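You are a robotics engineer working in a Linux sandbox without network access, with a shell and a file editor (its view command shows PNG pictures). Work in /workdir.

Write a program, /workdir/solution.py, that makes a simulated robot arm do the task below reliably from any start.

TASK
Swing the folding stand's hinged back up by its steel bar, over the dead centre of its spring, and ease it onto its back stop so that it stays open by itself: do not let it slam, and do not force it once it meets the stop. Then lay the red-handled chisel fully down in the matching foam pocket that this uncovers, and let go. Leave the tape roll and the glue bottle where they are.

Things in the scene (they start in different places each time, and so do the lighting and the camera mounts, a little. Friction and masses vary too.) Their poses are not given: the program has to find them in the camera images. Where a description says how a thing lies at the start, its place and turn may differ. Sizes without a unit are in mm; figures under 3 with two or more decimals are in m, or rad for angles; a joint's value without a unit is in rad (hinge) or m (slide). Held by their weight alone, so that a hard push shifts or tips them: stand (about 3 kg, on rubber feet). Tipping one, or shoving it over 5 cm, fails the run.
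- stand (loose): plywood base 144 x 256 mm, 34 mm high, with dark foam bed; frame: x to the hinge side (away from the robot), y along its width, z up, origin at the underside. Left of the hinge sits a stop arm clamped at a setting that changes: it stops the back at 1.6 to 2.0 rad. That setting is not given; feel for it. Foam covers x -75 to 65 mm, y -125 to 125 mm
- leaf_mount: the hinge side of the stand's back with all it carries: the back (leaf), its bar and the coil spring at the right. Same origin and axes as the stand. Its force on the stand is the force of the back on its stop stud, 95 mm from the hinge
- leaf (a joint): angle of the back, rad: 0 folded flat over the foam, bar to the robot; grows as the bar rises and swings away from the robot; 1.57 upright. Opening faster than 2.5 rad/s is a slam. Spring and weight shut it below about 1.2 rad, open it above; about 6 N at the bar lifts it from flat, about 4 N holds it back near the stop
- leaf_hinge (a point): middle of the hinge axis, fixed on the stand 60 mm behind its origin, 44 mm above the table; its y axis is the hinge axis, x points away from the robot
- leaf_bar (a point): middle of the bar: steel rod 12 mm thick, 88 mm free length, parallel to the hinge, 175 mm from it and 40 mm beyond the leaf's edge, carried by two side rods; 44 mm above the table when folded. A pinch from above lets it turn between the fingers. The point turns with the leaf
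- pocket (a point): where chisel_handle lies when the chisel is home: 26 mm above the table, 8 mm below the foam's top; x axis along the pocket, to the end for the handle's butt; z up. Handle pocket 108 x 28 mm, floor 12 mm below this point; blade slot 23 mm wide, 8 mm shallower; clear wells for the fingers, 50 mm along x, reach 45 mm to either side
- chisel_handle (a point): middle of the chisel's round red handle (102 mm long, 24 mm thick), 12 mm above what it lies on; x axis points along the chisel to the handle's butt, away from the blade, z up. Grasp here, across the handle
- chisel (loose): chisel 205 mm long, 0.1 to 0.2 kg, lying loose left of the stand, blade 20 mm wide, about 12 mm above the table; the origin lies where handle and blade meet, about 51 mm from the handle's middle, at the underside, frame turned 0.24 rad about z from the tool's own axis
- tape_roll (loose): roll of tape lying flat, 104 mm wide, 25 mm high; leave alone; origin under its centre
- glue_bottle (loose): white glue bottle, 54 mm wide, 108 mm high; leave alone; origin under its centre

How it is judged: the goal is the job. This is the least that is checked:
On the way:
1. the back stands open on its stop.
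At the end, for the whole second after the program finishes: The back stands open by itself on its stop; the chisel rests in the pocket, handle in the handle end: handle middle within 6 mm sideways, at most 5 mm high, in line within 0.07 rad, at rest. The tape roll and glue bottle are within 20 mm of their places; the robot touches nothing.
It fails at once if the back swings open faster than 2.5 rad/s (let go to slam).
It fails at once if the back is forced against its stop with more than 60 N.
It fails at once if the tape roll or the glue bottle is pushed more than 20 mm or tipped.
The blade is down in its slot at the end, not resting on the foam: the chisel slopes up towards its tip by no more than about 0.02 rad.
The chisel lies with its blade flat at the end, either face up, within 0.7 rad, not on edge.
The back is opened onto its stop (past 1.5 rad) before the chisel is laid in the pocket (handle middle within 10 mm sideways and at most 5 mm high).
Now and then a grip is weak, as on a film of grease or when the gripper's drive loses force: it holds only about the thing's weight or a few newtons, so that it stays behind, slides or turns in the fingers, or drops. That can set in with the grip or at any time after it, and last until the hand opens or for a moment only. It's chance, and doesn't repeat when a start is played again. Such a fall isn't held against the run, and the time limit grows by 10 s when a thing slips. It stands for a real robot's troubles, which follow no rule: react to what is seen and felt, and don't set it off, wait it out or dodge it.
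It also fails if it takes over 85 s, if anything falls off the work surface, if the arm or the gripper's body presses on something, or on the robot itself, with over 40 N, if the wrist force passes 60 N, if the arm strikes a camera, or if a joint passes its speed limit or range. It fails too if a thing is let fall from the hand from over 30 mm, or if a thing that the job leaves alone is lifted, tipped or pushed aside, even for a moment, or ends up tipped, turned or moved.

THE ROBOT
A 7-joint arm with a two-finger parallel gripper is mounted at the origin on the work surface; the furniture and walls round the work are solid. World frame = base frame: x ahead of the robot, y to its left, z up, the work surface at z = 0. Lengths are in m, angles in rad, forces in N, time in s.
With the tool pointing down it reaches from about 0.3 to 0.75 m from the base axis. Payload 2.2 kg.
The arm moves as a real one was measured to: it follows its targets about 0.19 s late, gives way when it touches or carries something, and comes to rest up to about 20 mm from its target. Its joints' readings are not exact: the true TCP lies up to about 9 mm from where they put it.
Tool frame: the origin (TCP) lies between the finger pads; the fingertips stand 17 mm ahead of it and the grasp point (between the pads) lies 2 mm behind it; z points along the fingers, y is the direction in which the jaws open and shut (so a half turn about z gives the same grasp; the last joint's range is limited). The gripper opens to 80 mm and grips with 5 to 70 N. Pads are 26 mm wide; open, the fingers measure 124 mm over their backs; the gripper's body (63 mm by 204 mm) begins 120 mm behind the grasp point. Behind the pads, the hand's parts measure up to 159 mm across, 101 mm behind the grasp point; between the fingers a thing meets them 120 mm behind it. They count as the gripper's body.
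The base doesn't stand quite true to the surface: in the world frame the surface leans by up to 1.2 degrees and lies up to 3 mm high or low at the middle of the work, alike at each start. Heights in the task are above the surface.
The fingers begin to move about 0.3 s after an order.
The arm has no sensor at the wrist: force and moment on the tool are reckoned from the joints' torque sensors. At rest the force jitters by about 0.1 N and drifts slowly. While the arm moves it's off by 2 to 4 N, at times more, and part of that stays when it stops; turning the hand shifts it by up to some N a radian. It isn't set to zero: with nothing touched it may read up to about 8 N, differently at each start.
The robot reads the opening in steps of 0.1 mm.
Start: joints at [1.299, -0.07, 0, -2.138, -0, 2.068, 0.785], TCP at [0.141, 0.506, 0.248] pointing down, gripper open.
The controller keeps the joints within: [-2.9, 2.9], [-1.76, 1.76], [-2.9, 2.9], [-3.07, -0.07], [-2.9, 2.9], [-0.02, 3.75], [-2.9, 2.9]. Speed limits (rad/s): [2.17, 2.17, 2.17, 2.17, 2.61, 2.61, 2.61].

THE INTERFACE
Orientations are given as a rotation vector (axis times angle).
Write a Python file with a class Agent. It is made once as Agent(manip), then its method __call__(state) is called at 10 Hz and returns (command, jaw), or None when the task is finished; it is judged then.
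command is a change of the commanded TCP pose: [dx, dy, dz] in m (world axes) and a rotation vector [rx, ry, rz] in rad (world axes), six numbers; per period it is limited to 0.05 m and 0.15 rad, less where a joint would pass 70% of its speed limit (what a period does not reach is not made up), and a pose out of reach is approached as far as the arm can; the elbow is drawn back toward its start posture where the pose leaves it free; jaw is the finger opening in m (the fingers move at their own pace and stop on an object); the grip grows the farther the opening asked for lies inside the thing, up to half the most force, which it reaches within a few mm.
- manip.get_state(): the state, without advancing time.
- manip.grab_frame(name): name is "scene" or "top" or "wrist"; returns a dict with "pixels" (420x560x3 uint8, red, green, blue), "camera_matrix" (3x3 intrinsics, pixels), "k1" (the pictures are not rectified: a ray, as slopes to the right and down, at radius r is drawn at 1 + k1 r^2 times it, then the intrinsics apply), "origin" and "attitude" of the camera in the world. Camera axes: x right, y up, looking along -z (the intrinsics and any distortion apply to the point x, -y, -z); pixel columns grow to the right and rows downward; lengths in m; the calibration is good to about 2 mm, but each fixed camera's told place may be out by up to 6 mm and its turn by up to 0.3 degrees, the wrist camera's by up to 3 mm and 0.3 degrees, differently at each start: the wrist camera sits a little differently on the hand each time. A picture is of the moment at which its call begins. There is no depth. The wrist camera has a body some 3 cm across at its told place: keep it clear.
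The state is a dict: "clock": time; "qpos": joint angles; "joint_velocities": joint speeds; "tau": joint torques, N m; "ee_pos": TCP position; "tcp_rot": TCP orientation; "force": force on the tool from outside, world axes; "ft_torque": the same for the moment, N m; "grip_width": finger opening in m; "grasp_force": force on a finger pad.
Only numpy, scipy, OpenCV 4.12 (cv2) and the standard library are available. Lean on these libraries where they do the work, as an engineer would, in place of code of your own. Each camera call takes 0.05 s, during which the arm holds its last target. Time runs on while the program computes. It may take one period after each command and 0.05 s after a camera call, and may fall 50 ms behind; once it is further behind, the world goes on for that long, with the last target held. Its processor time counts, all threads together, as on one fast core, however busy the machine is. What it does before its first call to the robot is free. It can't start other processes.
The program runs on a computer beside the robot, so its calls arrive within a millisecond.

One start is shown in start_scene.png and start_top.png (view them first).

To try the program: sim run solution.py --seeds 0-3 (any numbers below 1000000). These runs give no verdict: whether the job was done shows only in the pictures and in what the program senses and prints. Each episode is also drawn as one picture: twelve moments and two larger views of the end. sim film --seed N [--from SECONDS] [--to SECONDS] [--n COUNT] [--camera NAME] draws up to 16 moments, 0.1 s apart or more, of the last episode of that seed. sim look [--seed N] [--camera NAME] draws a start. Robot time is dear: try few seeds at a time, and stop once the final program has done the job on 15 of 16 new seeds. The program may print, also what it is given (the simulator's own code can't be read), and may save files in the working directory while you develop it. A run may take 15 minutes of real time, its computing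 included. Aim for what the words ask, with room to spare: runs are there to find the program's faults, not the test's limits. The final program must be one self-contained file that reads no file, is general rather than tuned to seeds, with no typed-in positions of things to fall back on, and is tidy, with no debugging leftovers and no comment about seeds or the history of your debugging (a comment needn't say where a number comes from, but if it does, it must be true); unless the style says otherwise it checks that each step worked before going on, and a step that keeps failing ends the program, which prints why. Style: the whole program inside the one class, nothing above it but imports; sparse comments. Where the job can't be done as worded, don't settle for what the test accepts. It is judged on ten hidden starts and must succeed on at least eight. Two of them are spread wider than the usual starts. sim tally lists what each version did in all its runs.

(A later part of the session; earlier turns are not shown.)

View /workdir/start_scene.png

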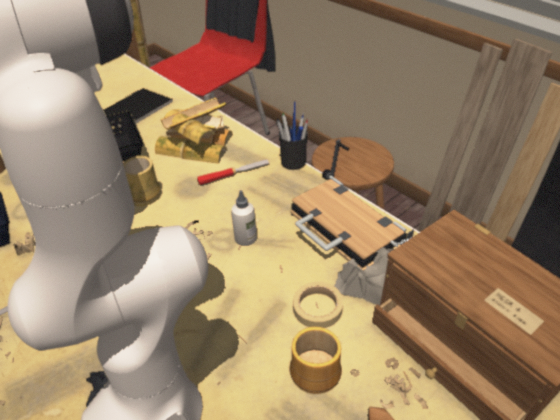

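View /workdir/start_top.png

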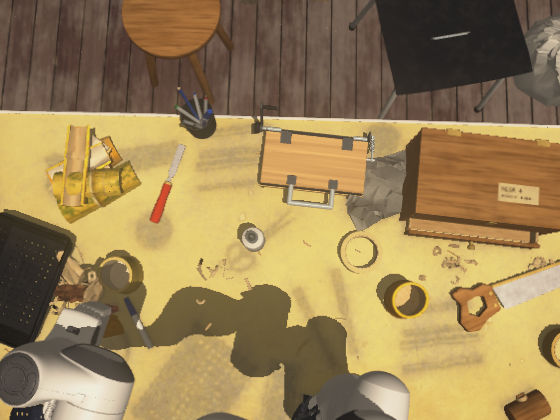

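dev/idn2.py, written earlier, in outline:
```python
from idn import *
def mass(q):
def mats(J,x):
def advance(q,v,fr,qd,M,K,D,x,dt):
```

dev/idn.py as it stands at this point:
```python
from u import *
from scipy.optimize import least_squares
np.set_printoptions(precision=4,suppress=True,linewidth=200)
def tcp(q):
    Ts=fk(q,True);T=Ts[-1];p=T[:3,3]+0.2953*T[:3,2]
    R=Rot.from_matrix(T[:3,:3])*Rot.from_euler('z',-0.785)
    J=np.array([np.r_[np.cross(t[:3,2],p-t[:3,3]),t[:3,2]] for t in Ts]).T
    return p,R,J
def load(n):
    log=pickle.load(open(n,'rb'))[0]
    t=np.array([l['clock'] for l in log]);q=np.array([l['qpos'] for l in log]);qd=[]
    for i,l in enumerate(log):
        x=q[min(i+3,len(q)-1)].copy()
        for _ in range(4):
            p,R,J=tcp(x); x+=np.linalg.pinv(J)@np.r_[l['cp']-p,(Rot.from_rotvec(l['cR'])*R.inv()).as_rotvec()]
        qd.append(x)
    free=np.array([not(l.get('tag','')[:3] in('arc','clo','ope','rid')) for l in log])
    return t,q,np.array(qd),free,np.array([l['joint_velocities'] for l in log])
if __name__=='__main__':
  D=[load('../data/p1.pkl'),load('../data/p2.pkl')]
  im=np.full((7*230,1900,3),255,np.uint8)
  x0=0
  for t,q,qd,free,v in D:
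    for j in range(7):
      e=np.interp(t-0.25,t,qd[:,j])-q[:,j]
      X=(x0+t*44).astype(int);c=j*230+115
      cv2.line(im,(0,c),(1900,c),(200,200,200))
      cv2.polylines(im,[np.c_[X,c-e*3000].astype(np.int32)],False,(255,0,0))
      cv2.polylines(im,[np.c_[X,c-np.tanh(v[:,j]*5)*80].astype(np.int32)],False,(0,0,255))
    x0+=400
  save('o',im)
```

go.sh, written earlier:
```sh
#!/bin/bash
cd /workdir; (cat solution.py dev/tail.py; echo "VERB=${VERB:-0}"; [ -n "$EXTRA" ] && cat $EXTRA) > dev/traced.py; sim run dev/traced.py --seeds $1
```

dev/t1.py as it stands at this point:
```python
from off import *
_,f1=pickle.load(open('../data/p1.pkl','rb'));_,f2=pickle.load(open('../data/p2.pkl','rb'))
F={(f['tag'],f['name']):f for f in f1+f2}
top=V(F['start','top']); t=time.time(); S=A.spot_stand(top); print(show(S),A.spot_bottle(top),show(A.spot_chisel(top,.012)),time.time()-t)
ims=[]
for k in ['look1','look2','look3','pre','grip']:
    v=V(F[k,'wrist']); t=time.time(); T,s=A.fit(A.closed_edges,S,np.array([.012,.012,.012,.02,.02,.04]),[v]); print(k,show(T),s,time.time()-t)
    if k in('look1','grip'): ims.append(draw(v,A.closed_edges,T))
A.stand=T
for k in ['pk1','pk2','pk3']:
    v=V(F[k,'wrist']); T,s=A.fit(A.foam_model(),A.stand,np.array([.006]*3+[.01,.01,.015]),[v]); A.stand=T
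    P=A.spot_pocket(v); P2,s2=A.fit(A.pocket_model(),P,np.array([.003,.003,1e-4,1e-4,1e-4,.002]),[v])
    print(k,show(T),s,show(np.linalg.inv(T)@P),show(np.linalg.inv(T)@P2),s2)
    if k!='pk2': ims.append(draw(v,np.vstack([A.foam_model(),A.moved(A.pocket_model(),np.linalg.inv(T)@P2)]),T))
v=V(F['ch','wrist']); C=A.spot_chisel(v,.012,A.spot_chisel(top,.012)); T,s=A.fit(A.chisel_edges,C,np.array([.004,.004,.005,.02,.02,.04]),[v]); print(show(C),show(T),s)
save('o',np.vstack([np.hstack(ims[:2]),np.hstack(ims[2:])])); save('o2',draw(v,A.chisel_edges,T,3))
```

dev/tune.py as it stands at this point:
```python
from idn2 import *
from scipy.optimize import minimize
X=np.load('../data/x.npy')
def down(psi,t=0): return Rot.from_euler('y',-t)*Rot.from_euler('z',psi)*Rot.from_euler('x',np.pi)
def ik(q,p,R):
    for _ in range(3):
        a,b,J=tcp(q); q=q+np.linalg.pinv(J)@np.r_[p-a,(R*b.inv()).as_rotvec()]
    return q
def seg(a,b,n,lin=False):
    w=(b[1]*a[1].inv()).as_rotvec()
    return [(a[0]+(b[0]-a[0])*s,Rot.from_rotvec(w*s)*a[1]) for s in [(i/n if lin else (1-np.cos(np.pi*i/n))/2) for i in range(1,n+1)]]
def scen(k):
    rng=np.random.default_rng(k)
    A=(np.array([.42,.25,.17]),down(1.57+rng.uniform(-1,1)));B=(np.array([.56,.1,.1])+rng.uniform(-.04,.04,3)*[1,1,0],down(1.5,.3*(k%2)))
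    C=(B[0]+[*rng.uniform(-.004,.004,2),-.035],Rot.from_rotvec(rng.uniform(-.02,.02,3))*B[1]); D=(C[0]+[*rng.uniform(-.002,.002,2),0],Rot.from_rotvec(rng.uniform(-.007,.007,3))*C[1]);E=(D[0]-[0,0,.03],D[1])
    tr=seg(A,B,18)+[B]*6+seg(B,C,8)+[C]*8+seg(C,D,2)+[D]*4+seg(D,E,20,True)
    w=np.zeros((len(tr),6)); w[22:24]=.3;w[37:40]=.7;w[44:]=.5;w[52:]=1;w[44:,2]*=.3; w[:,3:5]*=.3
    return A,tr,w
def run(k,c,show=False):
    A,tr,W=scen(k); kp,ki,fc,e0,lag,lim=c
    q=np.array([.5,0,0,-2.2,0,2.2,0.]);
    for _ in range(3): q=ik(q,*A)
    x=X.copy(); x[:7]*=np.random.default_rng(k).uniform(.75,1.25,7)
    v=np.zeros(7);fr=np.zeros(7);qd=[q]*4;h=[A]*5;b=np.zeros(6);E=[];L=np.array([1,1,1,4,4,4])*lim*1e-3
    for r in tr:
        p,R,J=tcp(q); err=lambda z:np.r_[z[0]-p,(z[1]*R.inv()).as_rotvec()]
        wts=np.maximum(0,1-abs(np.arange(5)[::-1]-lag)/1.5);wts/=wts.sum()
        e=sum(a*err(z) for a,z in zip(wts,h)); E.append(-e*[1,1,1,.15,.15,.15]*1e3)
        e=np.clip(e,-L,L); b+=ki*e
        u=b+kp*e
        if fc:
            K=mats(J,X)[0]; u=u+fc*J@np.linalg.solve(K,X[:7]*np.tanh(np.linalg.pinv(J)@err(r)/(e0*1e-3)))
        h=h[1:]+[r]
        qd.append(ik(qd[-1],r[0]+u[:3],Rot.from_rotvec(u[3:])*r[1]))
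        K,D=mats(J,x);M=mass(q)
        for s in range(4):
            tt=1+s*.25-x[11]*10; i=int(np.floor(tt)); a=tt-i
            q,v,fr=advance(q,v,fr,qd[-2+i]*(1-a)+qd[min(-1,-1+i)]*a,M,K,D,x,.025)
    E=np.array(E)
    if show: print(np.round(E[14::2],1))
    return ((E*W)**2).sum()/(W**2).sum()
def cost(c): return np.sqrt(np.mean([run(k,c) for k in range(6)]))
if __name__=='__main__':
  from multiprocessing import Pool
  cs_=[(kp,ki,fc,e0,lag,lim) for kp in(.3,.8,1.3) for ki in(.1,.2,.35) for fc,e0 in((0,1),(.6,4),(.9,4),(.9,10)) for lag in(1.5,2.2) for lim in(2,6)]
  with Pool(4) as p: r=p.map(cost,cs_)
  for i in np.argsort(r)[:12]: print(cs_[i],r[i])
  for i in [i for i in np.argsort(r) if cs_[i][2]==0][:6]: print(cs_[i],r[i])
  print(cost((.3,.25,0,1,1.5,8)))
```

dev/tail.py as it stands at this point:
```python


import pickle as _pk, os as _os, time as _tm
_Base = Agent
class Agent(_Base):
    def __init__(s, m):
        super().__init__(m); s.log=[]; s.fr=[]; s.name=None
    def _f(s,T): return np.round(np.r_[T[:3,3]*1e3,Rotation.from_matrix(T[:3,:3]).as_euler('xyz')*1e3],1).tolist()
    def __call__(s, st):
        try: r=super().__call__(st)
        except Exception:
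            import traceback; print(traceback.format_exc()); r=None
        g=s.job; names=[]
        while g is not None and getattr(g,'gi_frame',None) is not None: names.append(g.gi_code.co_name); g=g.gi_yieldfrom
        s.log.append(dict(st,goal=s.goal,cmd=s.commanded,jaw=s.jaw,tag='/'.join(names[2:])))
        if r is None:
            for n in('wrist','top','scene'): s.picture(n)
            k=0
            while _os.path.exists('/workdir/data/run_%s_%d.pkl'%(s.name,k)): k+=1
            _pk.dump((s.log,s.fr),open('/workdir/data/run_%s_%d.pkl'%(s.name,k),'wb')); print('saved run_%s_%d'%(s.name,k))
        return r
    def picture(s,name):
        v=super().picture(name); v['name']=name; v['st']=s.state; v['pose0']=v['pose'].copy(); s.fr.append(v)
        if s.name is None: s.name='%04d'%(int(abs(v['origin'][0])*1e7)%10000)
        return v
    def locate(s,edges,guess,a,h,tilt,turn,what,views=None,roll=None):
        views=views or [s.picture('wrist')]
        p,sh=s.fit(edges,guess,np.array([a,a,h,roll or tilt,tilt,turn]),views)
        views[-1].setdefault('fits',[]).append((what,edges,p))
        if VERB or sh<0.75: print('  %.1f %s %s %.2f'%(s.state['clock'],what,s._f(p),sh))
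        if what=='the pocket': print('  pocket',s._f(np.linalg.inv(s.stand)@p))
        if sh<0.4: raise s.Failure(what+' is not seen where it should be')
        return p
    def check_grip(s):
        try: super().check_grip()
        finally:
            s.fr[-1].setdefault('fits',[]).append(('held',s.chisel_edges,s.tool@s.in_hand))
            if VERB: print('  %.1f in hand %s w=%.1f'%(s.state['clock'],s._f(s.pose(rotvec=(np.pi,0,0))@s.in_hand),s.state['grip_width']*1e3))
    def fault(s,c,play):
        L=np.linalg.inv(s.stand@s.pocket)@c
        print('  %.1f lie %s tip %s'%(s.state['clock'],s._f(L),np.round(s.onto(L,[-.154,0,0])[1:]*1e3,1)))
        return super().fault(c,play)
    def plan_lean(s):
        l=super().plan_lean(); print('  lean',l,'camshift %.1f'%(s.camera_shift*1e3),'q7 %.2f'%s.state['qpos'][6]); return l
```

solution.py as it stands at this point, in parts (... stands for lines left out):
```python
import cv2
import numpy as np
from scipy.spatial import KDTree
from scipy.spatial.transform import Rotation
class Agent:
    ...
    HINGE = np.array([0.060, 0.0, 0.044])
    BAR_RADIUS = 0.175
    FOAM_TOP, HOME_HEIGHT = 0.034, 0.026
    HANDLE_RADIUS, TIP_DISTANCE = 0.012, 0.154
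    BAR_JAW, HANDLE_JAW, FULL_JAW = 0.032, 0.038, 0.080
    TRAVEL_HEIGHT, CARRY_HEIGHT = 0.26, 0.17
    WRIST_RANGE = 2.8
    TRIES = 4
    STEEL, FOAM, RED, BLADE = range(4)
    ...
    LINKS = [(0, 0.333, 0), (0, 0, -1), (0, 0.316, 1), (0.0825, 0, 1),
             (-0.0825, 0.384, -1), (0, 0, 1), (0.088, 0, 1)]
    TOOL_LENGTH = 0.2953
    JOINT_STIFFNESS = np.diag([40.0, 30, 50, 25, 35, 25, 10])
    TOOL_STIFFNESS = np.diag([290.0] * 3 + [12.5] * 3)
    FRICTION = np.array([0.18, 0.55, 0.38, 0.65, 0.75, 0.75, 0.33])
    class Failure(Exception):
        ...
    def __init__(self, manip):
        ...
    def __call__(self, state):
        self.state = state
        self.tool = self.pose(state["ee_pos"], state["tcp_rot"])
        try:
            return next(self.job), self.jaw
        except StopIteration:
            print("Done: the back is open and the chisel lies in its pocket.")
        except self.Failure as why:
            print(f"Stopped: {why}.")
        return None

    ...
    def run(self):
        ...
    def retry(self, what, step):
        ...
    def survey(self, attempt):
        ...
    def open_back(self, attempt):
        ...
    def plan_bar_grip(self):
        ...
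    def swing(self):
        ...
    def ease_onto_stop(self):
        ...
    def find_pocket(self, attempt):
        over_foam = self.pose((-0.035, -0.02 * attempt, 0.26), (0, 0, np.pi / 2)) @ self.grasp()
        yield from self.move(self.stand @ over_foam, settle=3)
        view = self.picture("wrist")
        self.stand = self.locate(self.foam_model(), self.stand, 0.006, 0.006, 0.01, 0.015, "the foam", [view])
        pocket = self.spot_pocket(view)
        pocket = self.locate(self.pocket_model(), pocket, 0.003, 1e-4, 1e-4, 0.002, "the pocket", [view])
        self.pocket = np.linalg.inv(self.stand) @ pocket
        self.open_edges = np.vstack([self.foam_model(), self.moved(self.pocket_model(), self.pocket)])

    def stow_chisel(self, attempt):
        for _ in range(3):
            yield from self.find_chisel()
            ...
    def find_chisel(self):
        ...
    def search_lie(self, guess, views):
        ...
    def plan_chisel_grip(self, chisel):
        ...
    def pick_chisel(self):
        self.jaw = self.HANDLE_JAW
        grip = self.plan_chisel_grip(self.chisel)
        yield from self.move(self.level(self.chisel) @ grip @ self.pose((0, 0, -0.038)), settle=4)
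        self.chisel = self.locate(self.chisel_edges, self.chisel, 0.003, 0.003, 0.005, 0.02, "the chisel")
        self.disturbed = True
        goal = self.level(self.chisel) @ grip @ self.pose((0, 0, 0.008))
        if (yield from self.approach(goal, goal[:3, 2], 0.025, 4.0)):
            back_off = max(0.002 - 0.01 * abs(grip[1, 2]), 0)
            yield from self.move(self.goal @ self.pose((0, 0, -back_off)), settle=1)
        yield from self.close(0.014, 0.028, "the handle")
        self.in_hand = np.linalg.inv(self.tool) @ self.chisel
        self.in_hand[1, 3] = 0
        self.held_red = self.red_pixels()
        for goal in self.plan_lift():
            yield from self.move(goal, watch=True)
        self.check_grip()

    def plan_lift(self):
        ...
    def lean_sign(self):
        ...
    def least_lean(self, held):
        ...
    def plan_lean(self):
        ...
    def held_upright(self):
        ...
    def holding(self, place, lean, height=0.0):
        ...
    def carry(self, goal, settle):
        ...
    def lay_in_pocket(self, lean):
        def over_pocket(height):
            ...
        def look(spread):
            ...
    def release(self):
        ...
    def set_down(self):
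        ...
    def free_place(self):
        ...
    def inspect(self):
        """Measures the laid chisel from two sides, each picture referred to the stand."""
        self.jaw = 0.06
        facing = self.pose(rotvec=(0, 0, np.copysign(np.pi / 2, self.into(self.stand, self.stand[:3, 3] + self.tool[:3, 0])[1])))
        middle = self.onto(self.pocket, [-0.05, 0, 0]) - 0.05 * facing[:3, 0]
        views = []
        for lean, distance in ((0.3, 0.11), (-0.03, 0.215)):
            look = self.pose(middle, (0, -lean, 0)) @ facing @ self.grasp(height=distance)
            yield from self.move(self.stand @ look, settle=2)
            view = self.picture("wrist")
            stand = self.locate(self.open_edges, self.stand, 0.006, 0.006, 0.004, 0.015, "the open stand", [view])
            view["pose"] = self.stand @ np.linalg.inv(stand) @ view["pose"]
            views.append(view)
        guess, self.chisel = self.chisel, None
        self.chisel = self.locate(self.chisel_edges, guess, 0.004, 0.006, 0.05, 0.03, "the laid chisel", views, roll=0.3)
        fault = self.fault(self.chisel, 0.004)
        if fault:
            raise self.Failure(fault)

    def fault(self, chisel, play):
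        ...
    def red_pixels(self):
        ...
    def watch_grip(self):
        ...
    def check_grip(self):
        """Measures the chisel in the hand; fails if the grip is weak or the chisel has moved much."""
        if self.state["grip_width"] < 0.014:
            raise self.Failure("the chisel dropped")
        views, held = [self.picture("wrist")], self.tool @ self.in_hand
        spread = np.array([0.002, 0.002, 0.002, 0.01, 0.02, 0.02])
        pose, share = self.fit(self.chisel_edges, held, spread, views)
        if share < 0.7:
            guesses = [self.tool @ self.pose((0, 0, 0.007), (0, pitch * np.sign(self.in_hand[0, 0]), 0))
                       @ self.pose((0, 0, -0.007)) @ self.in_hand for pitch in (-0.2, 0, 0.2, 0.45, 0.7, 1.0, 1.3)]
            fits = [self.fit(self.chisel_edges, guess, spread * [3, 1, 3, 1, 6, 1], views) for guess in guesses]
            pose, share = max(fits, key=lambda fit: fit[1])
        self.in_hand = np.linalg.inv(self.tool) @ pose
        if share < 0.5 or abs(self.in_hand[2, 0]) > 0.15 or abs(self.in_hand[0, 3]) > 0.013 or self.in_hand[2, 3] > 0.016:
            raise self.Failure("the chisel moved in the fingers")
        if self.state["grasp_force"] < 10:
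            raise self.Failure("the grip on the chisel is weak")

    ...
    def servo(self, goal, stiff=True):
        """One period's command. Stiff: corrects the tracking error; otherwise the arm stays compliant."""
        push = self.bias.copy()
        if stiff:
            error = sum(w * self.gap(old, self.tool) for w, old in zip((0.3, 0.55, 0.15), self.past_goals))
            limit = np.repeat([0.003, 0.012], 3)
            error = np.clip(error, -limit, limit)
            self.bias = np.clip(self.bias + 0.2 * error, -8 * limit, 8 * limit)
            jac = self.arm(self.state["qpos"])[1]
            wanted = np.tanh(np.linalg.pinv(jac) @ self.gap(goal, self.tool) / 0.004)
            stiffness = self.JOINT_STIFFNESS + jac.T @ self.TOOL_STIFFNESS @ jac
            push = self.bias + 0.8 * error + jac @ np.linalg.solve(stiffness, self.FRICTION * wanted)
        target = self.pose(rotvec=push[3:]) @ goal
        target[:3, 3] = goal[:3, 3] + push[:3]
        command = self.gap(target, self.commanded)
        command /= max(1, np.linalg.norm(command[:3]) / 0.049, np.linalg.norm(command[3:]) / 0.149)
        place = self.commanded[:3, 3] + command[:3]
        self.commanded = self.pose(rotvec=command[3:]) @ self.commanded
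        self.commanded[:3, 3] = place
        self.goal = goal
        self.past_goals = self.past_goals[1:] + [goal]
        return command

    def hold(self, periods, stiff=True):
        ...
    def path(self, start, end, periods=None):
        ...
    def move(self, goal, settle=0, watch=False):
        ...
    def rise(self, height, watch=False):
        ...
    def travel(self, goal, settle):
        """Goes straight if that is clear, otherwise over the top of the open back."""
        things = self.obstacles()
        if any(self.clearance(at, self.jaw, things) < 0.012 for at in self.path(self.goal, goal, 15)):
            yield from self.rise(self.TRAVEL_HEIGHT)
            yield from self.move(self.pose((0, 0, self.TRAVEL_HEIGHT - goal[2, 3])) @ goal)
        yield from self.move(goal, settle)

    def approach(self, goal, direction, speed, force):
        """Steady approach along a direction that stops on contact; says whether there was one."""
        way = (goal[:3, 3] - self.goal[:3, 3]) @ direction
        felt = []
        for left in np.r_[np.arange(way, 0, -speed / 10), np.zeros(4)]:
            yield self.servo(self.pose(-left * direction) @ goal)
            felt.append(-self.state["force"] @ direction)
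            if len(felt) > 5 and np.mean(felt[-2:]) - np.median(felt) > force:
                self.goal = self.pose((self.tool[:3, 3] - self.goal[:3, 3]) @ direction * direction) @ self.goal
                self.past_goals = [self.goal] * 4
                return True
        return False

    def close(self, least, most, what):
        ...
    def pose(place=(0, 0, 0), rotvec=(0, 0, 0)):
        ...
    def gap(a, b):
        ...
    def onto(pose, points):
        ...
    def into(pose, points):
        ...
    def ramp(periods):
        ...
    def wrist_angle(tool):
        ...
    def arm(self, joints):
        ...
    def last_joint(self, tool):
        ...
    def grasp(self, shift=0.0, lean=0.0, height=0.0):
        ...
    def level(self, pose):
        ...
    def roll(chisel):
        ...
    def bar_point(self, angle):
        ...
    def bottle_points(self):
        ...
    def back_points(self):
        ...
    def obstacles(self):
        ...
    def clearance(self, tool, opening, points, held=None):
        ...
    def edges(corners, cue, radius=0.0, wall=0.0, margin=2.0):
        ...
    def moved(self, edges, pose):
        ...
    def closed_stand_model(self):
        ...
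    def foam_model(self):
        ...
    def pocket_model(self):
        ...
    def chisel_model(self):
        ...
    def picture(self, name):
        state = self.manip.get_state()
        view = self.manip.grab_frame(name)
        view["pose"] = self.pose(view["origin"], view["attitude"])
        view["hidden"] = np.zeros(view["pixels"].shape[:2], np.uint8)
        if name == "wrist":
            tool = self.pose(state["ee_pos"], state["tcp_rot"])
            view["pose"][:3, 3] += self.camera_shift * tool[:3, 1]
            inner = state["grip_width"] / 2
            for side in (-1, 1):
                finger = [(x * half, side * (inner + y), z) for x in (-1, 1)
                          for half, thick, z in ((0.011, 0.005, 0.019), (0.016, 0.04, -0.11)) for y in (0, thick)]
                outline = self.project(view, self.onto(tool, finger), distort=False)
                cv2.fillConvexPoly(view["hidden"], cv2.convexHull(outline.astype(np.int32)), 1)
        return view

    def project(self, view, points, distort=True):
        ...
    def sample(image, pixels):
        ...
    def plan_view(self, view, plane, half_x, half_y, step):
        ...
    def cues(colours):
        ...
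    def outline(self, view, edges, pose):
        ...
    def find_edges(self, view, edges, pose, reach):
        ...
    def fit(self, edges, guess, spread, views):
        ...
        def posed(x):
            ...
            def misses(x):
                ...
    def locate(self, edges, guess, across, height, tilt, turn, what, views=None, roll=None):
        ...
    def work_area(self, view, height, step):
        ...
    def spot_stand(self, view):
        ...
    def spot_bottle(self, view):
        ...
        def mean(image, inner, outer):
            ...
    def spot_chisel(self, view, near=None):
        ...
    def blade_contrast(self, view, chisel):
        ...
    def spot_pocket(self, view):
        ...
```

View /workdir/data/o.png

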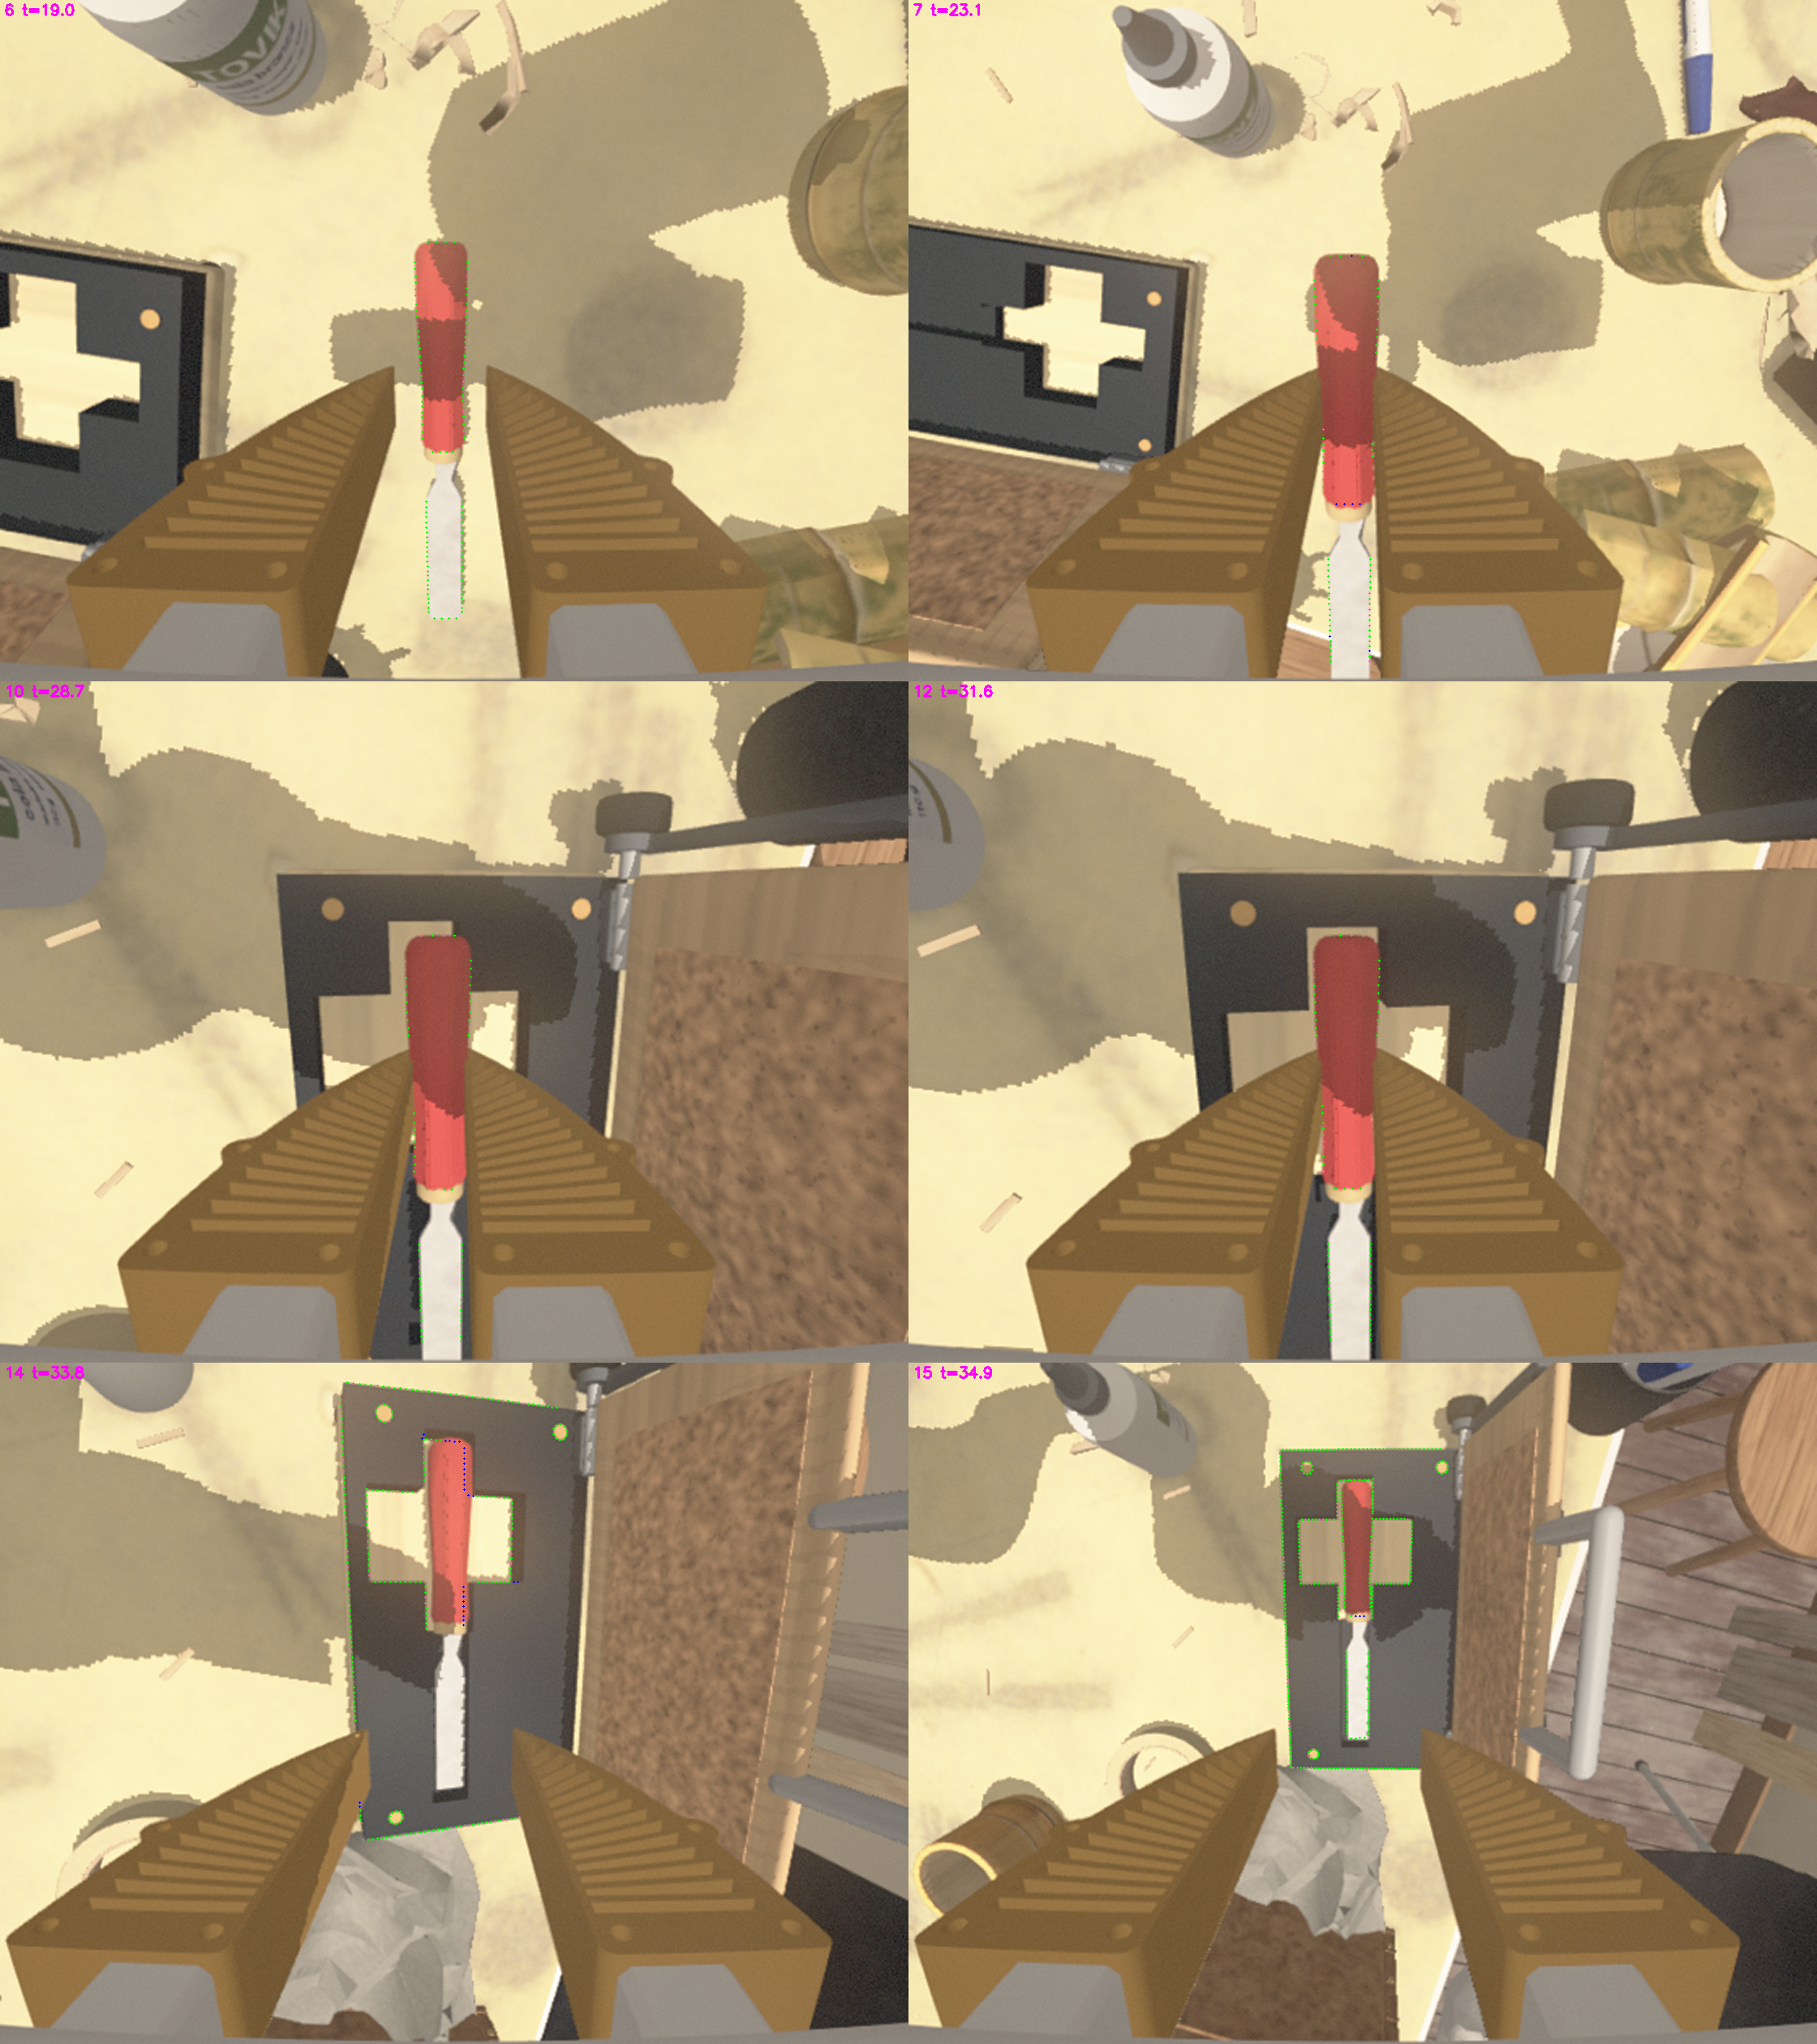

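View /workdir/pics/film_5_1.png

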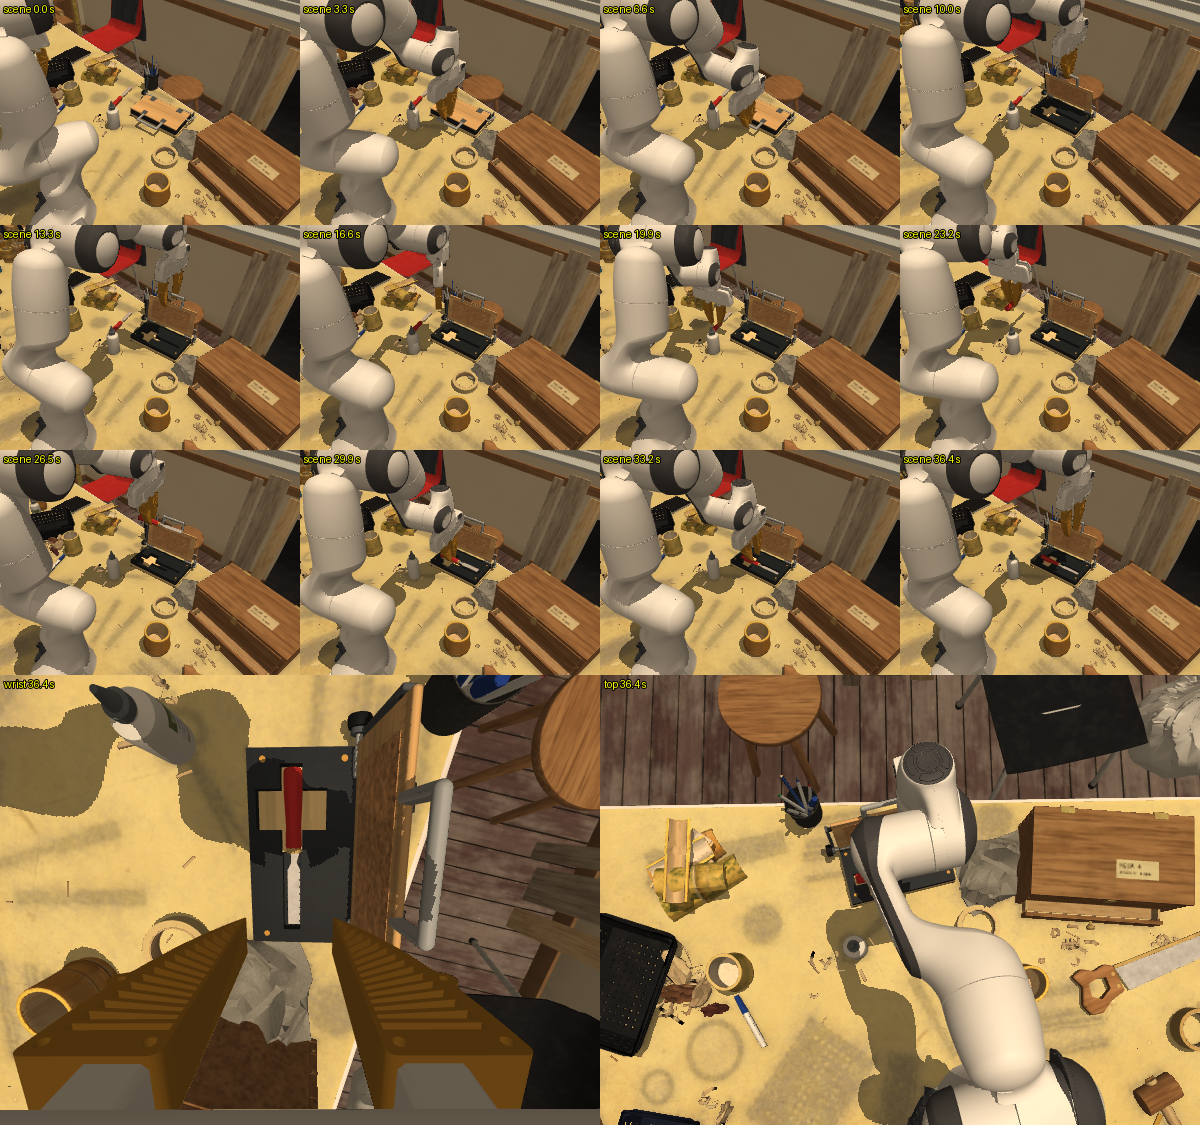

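```bash
cd /workdir/dev; export OMP_NUM_THREADS=1 OPENBLAS_NUM_THREADS=1; cat > idn3.py <<'E'
from idn2 import *
import idn
def conv(n):
    log,_=pickle.load(open(f'../data/run_{n}.pkl','rb'))
    for l in log:
        l['cp']=l['cmd'][:3,3];l['cR']=Rot.from_matrix(l['cmd'][:3,:3]).as_rotvec()
        bad=any(k in l['tag'] for k in('swing','ease','close','release')) or l['grasp_force']>0.3
        l['tag']='arc' if bad else ''
    pickle.dump((log[:-1],0),open('/tmp/c.pkl','wb')); return load('/tmp/c.pkl')
D=[load('../data/p1.pkl'),load('../data/p2.pkl'),conv('2336_0'),conv('2336_1')]
D=[d+([tcp(q)[2] for q in d[1]],[mass(q) for q in d[1]]) for d in D]
x0=np.load('../data/x.npy')
print([np.sqrt((simulate(d,x0)**2).mean(0)) for d in D])
r=least_squares(lambda x:np.r_[np.concatenate([simulate(d,x).ravel() for d in D]),x[12:]*5],x0,loss='soft_l1',f_scale=1.,max_nfev=15,x_scale=np.r_[np.ones(11),.1,np.ones(7)])
print(r.x); print([np.sqrt((simulate(d,r.x)**2).mean(0)) for d in D]); np.save('../data/x2.npy',r.x)
E
python3 idn3.py
python3 - <<'E'
s=open('tune.py').read()
s=s.replace("X=np.load('../data/x.npy')","X=np.load('../data/x2.npy');X0=np.load('../data/x.npy');F0=np.array([0.18, 0.55, 0.38, 0.65, 0.75, 0.75, 0.33])")
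s=s.replace("kp,ki,fc,e0,lag,lim=c","kp,ki,fc,e0,lag,lim,f13=c")
s=s.replace("K=mats(J,X)[0]; u=u+fc*J@np.linalg.solve(K,X[:7]*np","K=mats(J,X0)[0]; u=u+fc*J@np.linalg.solve(K,F0*[f13,1,f13,1,1,1,1]*np")
s=s.replace("qd.append(ik(qd[-1],","n=np.linalg.svd(J)[2][-1];n*=np.sign(n[0]);qd.append(ik(qd[-1]+n*0.006*(k%3==0),")
s=s.replace("x[:7]*=np","x[11]+=0.02*(k%4==0); x[:7]*=np")
s=s[:s.index("  cs_=")]+'''  cs_=[(kp,ki,fc,e0,lag,3,f13) for kp in(0,.25,.5,.8) for ki in(.08,.14,.2) for fc,e0,f13 in((0,1,0),(1,4,0),(1,8,0),(.6,4,0),(1,8,.5)) for lag in(2.2,2.7)]
  with Pool(4) as p: r=p.map(cost,cs_)
  for i in np.argsort(r)[:14]: print(cs_[i],r[i])
  for i in [i for i in np.argsort(r) if cs_[i][2]==0][:3]: print(cs_[i],r[i])
  print(cost((.8,.2,1,4,2.2,3,1)))
'''
s=s.replace("range(6)]","range(9)]")
open('tune.py','w').write(s)
E
python3 tune.py
```

```text
[array([1.3724, 0.8276, 0.8748, 1.0449, 0.715 , 0.7444]), array([1.5288, 1.2606, 0.9853, 0.8777, 1.0262, 0.6996]), array([3.0136, 1.3789, 1.2905, 2.0708, 0.9474, 2.0236]), array([1.2268, 1.0913, 0.8699, 1.3582, 0.9214, 0.6638])]
[ 0.1503  0.572   0.2697  0.7534  0.8323  0.9034  0.3657  0.7201  0.7658  1.1432  0.8299  0.1381  0.0239  0.8517  0.2289 -0.8626  0.3099 -0.5034 -0.0025]
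[array([1.4089, 0.8473, 0.9066, 1.1832, 0.9458, 0.4777]), array([1.5331, 1.4168, 1.0046, 1.069 , 1.0251, 0.6546]), array([2.7201, 1.3708, 1.1407, 1.9908, 0.9331, 0.6441]), array([1.074 , 1.0803, 0.8634, 1.1718, 0.9999, 0.4505])]
(0.8, 0.14, 1, 4, 2.2, 3, 0) 0.38140818817975736
(0.8, 0.2, 1, 4, 2.7, 3, 0) 0.3890302383134517
(0.8, 0.14, 1, 4, 2.7, 3, 0) 0.3909427103036769
(0.8, 0.2, 1, 4, 2.2, 3, 0) 0.3944419993189862
(0.5, 0.14, 1, 4, 2.2, 3, 0) 0.3972972863422849
(0.5, 0.2, 1, 4, 2.2, 3, 0) 0.4035178118820332
(0.25, 0.2, 1, 4, 2.2, 3, 0) 0.4106796275501279
(0.8, 0.08, 1, 4, 2.2, 3, 0) 0.4130904770756745
(0.25, 0.14, 1, 4, 2.2, 3, 0) 0.41810246379296667
(0.5, 0.08, 1, 4, 2.2, 3, 0) 0.4259573249857923
(0.8, 0.14, 0.6, 4, 2.7, 3, 0) 0.4333614018695788
(0.5, 0.14, 1, 8, 2.2, 3, 0) 0.43398332049363014
(0.5, 0.2, 1, 8, 2.2, 3, 0) 0.4395771425948431
(0.5, 0.14, 1, 8, 2.2, 3, 0.5) 0.44119910611292973
(0.8, 0.2, 0, 1, 2.7, 3, 0) 0.5467976827209815
(0.8, 0.14, 0, 1, 2.7, 3, 0) 0.5492892872840471
(0.8, 0.08, 0, 1, 2.2, 3, 0) 0.556525802792409
0.4242034689076172
```

```bash
cd /workdir; python3 - <<'E'
s=open('solution.py').read()
def rep(a,b):
    global s
    assert a in s,a
    s=s.replace(a,b)
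rep("[0.18, 0.55, 0.38, 0.65, 0.75, 0.75, 0.33]","[0.0, 0.5, 0.0, 0.65, 0.65, 0.75, 0.32]")
rep("self.bias + 0.2 * error","self.bias + 0.15 * error"); rep("self.bias + 0.8 * error","self.bias + 0.3 * error")
rep("@ grip @ self.pose((0, 0, 0.008))","@ grip @ self.pose((0, 0, 0.011))")
rep("goal[:3, 2], 0.025, 4.0)","goal[:3, 2], 0.025, 5.0, by_pads=True)")
rep("def approach(self, goal, direction, speed, force):","def approach(self, goal, direction, speed, force, by_pads=False):")
rep('''            if len(felt) > 5 and np.mean(felt[-2:]) - np.median(felt) > force:
''','''            pushing = len(felt) > 5 and np.mean(felt[-2:]) - np.median(felt) > force
            if pushing or (by_pads and left < 0.014 and self.state["grasp_force"] > 0.6):
''')
rep("back_off = max(0.002 - 0.01 * abs(grip[1, 2]), 0)","back_off = max(0.0025 - 0.01 * abs(grip[1, 2]), 0)")
rep('''(0, 0, -back_off)), settle=1)''','''(0, 0, -back_off)), settle=3)''')
rep('''        self.in_hand[1, 3] = 0
''','''        self.in_hand[1, 3] = 0
        self.gripped = self.in_hand
''')
i=s.index("        views, held = [self.picture"); j=s.index("        if share < 0.5 or")
s=s[:i]+'''        view = self.picture("wrist")
        tool, spread = view["tool"], np.array([0.002, 0.002, 0.002, 0.01, 0.008, 0.02])
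        pose, share = self.fit(self.chisel_edges, tool @ self.gripped, spread, [view])
        if share < 0.75:
            guesses = [tool @ self.pose((0, 0, 0.007), (0, droop * np.sign(self.gripped[0, 0]), 0))
                       @ self.pose((0, 0, -0.007)) @ self.gripped for droop in (-0.2, 0, 0.2, 0.45, 0.7, 1.0, 1.3)]
            fits = [self.fit(self.chisel_edges, guess, spread * [3, 1, 3, 1, 15, 1], [view]) for guess in guesses]
            pose, share = max(fits + [(pose, share + 0.05)], key=lambda fit: fit[1])
        self.in_hand = np.linalg.inv(tool) @ pose
'''+s[j:]
rep('''            tool = self.pose(state["ee_pos"], state["tcp_rot"])
''','''            tool = view["tool"] = self.pose(state["ee_pos"], state["tcp_rot"])
''')
open('solution.py','w').write(s)
s=open('dev/tail.py').read()
s=s.replace("s.tool@s.in_hand))","s.fr[-1]['tool']@s.in_hand))")
open('dev/tail.py','w').write(s)
E
VERB=1 dev/go.sh 2,23
```

```text
seed 2: ran (51.63 s, 0.53 s of it while the program computed)
  peaks (forces smoothed over 0.04 s; joint_speed as a share of its limit): {'wrist_N': 7.19, 'joint_speed': 0.49}
  printed:
      0.0 the stand [589.0, 79.7, -0.0, 0.0, 0.1, -156.6] 0.96
      2.8 the folded stand [591.1, 74.4, 2.7, 8.9, 6.2, -153.0] 0.96
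      4.0 the folded stand [589.8, 75.7, 2.0, 7.8, 7.0, -148.2] 0.96
      6.3 the held bar [589.3, 76.3, 1.8, 5.8, 6.9, -147.0] 0.97
    15.1 s, the back rests on its stop at 1.84 rad
      16.8 the foam [593.3, 69.9, 2.4, 2.7, 4.7, -153.5] 0.97
      16.8 the pocket [581.6, 125.1, 28.7, 4.7, -2.7, 1417.4] 1.00
      pocket [-20.2, 52.8, 26.0, -0.0, 0.0, 1570.9]
      18.3 the chisel [387.7, 236.2, 17.4, -5.3, 0.5, -2133.6] 0.96
      19.5 the chisel [386.3, 236.5, 18.5, -5.1, -0.0, -2130.7] 0.91
      23.7 in hand [-7.5, 0.2, -13.4, 118.2, -88.5, -3127.5] w=20.3
      lean None camshift 0.2 q7 0.17
    23.7 s, turning the chisel on the bench for a better grip
      32.9 the chisel [479.9, 286.5, 14.8, -193.5, -3.6, -2487.6] 1.00
      34.2 the chisel [478.6, 286.6, 15.7, -193.6, -3.8, -2486.9] 1.00
      38.4 in hand [7.0, -0.3, -7.5, -190.3, -5.0, 0.8] w=19.8
      lean -0.05 camshift 0.2 q7 -2.47
      42.4 in hand [6.9, -0.2, -7.1, -190.2, -5.2, 1.7] w=19.8
      42.4 the open stand [592.0, 73.3, 2.0, 1.6, 4.3, -148.2] 0.85
      43.6 in hand [7.0, -0.3, -7.1, -190.3, -5.4, 0.9] w=19.8
      43.6 the open stand [591.2, 74.2, 2.3, 1.1, 3.7, -146.8] 0.91
      46.8 in hand [6.9, -0.3, -7.3, -190.3, -5.7, 1.2] w=19.8
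      46.8 the open stand [590.6, 74.6, 2.1, 0.6, 3.0, -146.8] 0.96
      46.8 lie [-0.3, -1.3, 1.0, -242.3, -2.1, 0.8] tip [-1.4  0.7]
      49.0 the open stand [590.2, 75.1, 3.2, 1.3, 1.2, -145.8] 0.87
      50.1 the open stand [592.4, 69.3, 1.2, 0.6, 2.4, -152.1] 0.99
      50.1 the laid chisel [580.6, 131.7, 28.7, -55.8, -6.1, 1426.5] 0.95
      50.1 lie [2.2, -1.8, 0.5, -58.7, -5.5, 2.5] tip [-2.2 -0.4]
    Done: the back is open and the chisel lies in its pocket.
    saved run_9083_0
seed 23: ran (62.58 s, 0.82 s of it while the program computed)
  peaks (forces smoothed over 0.04 s; joint_speed as a share of its limit): {'wrist_N': 35.38, 'joint_speed': 0.68}
  printed:
      0.0 the stand [519.1, 112.5, -0.0, -0.0, 0.0, -153.4] 0.98
      2.6 the folded stand [526.1, 114.1, 6.0, 3.6, 12.0, -138.5] 0.96
      3.8 the folded stand [524.9, 115.4, 5.3, 2.4, 11.9, -137.2] 0.99
      6.1 the held bar [524.0, 116.2, 5.3, 1.6, 11.6, -136.5] 0.99
    15.0 s, the back rests on its stop at 1.86 rad
      16.7 the foam [528.0, 109.5, 5.8, 0.5, 10.4, -142.4] 0.99
      16.7 the pocket [515.8, 164.9, 32.1, 10.4, -0.5, 1428.4] 1.00
      pocket [-20.2, 53.1, 26.0, -0.0, 0.0, 1570.8]
      18.2 the chisel [607.9, 309.8, 17.1, 8.4, -6.2, 2004.8] 0.94
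      19.4 the chisel [606.2, 310.6, 17.6, 8.4, -6.9, 2007.8] 0.97
    23.6 s, stowing the chisel: the fingers did not close on the handle
      30.1 the chisel [648.3, 326.9, 21.3, 811.9, -17.2, 2042.7] 0.79
      31.7 the chisel [647.3, 328.9, 21.4, 812.0, -14.3, 2039.8] 0.53
    35.5 s, stowing the chisel: the fingers did not close on the handle
      42.1 the chisel [648.0, 327.5, 23.3, 728.7, -29.6, 2045.7] 0.92
      43.7 the chisel [647.0, 330.3, 22.7, 728.8, -26.5, 2042.2] 0.75
    47.6 s, stowing the chisel: the fingers did not close on the handle
      54.3 the chisel [648.1, 328.0, 24.4, 713.4, -32.4, 2046.6] 0.91
      55.9 the chisel [646.7, 330.3, 23.7, 713.5, -29.9, 2043.6] 0.45
    60.2 s, stowing the chisel: the fingers did not close on the handle
    Stopped: stowing the chisel failed 4 times.
    saved run_1153_0
seed 2 drawn, picture: /workdir/pics/film_7_2.png
seed 23 drawn, picture: /workdir/pics/film_7_23.png
2 run
```

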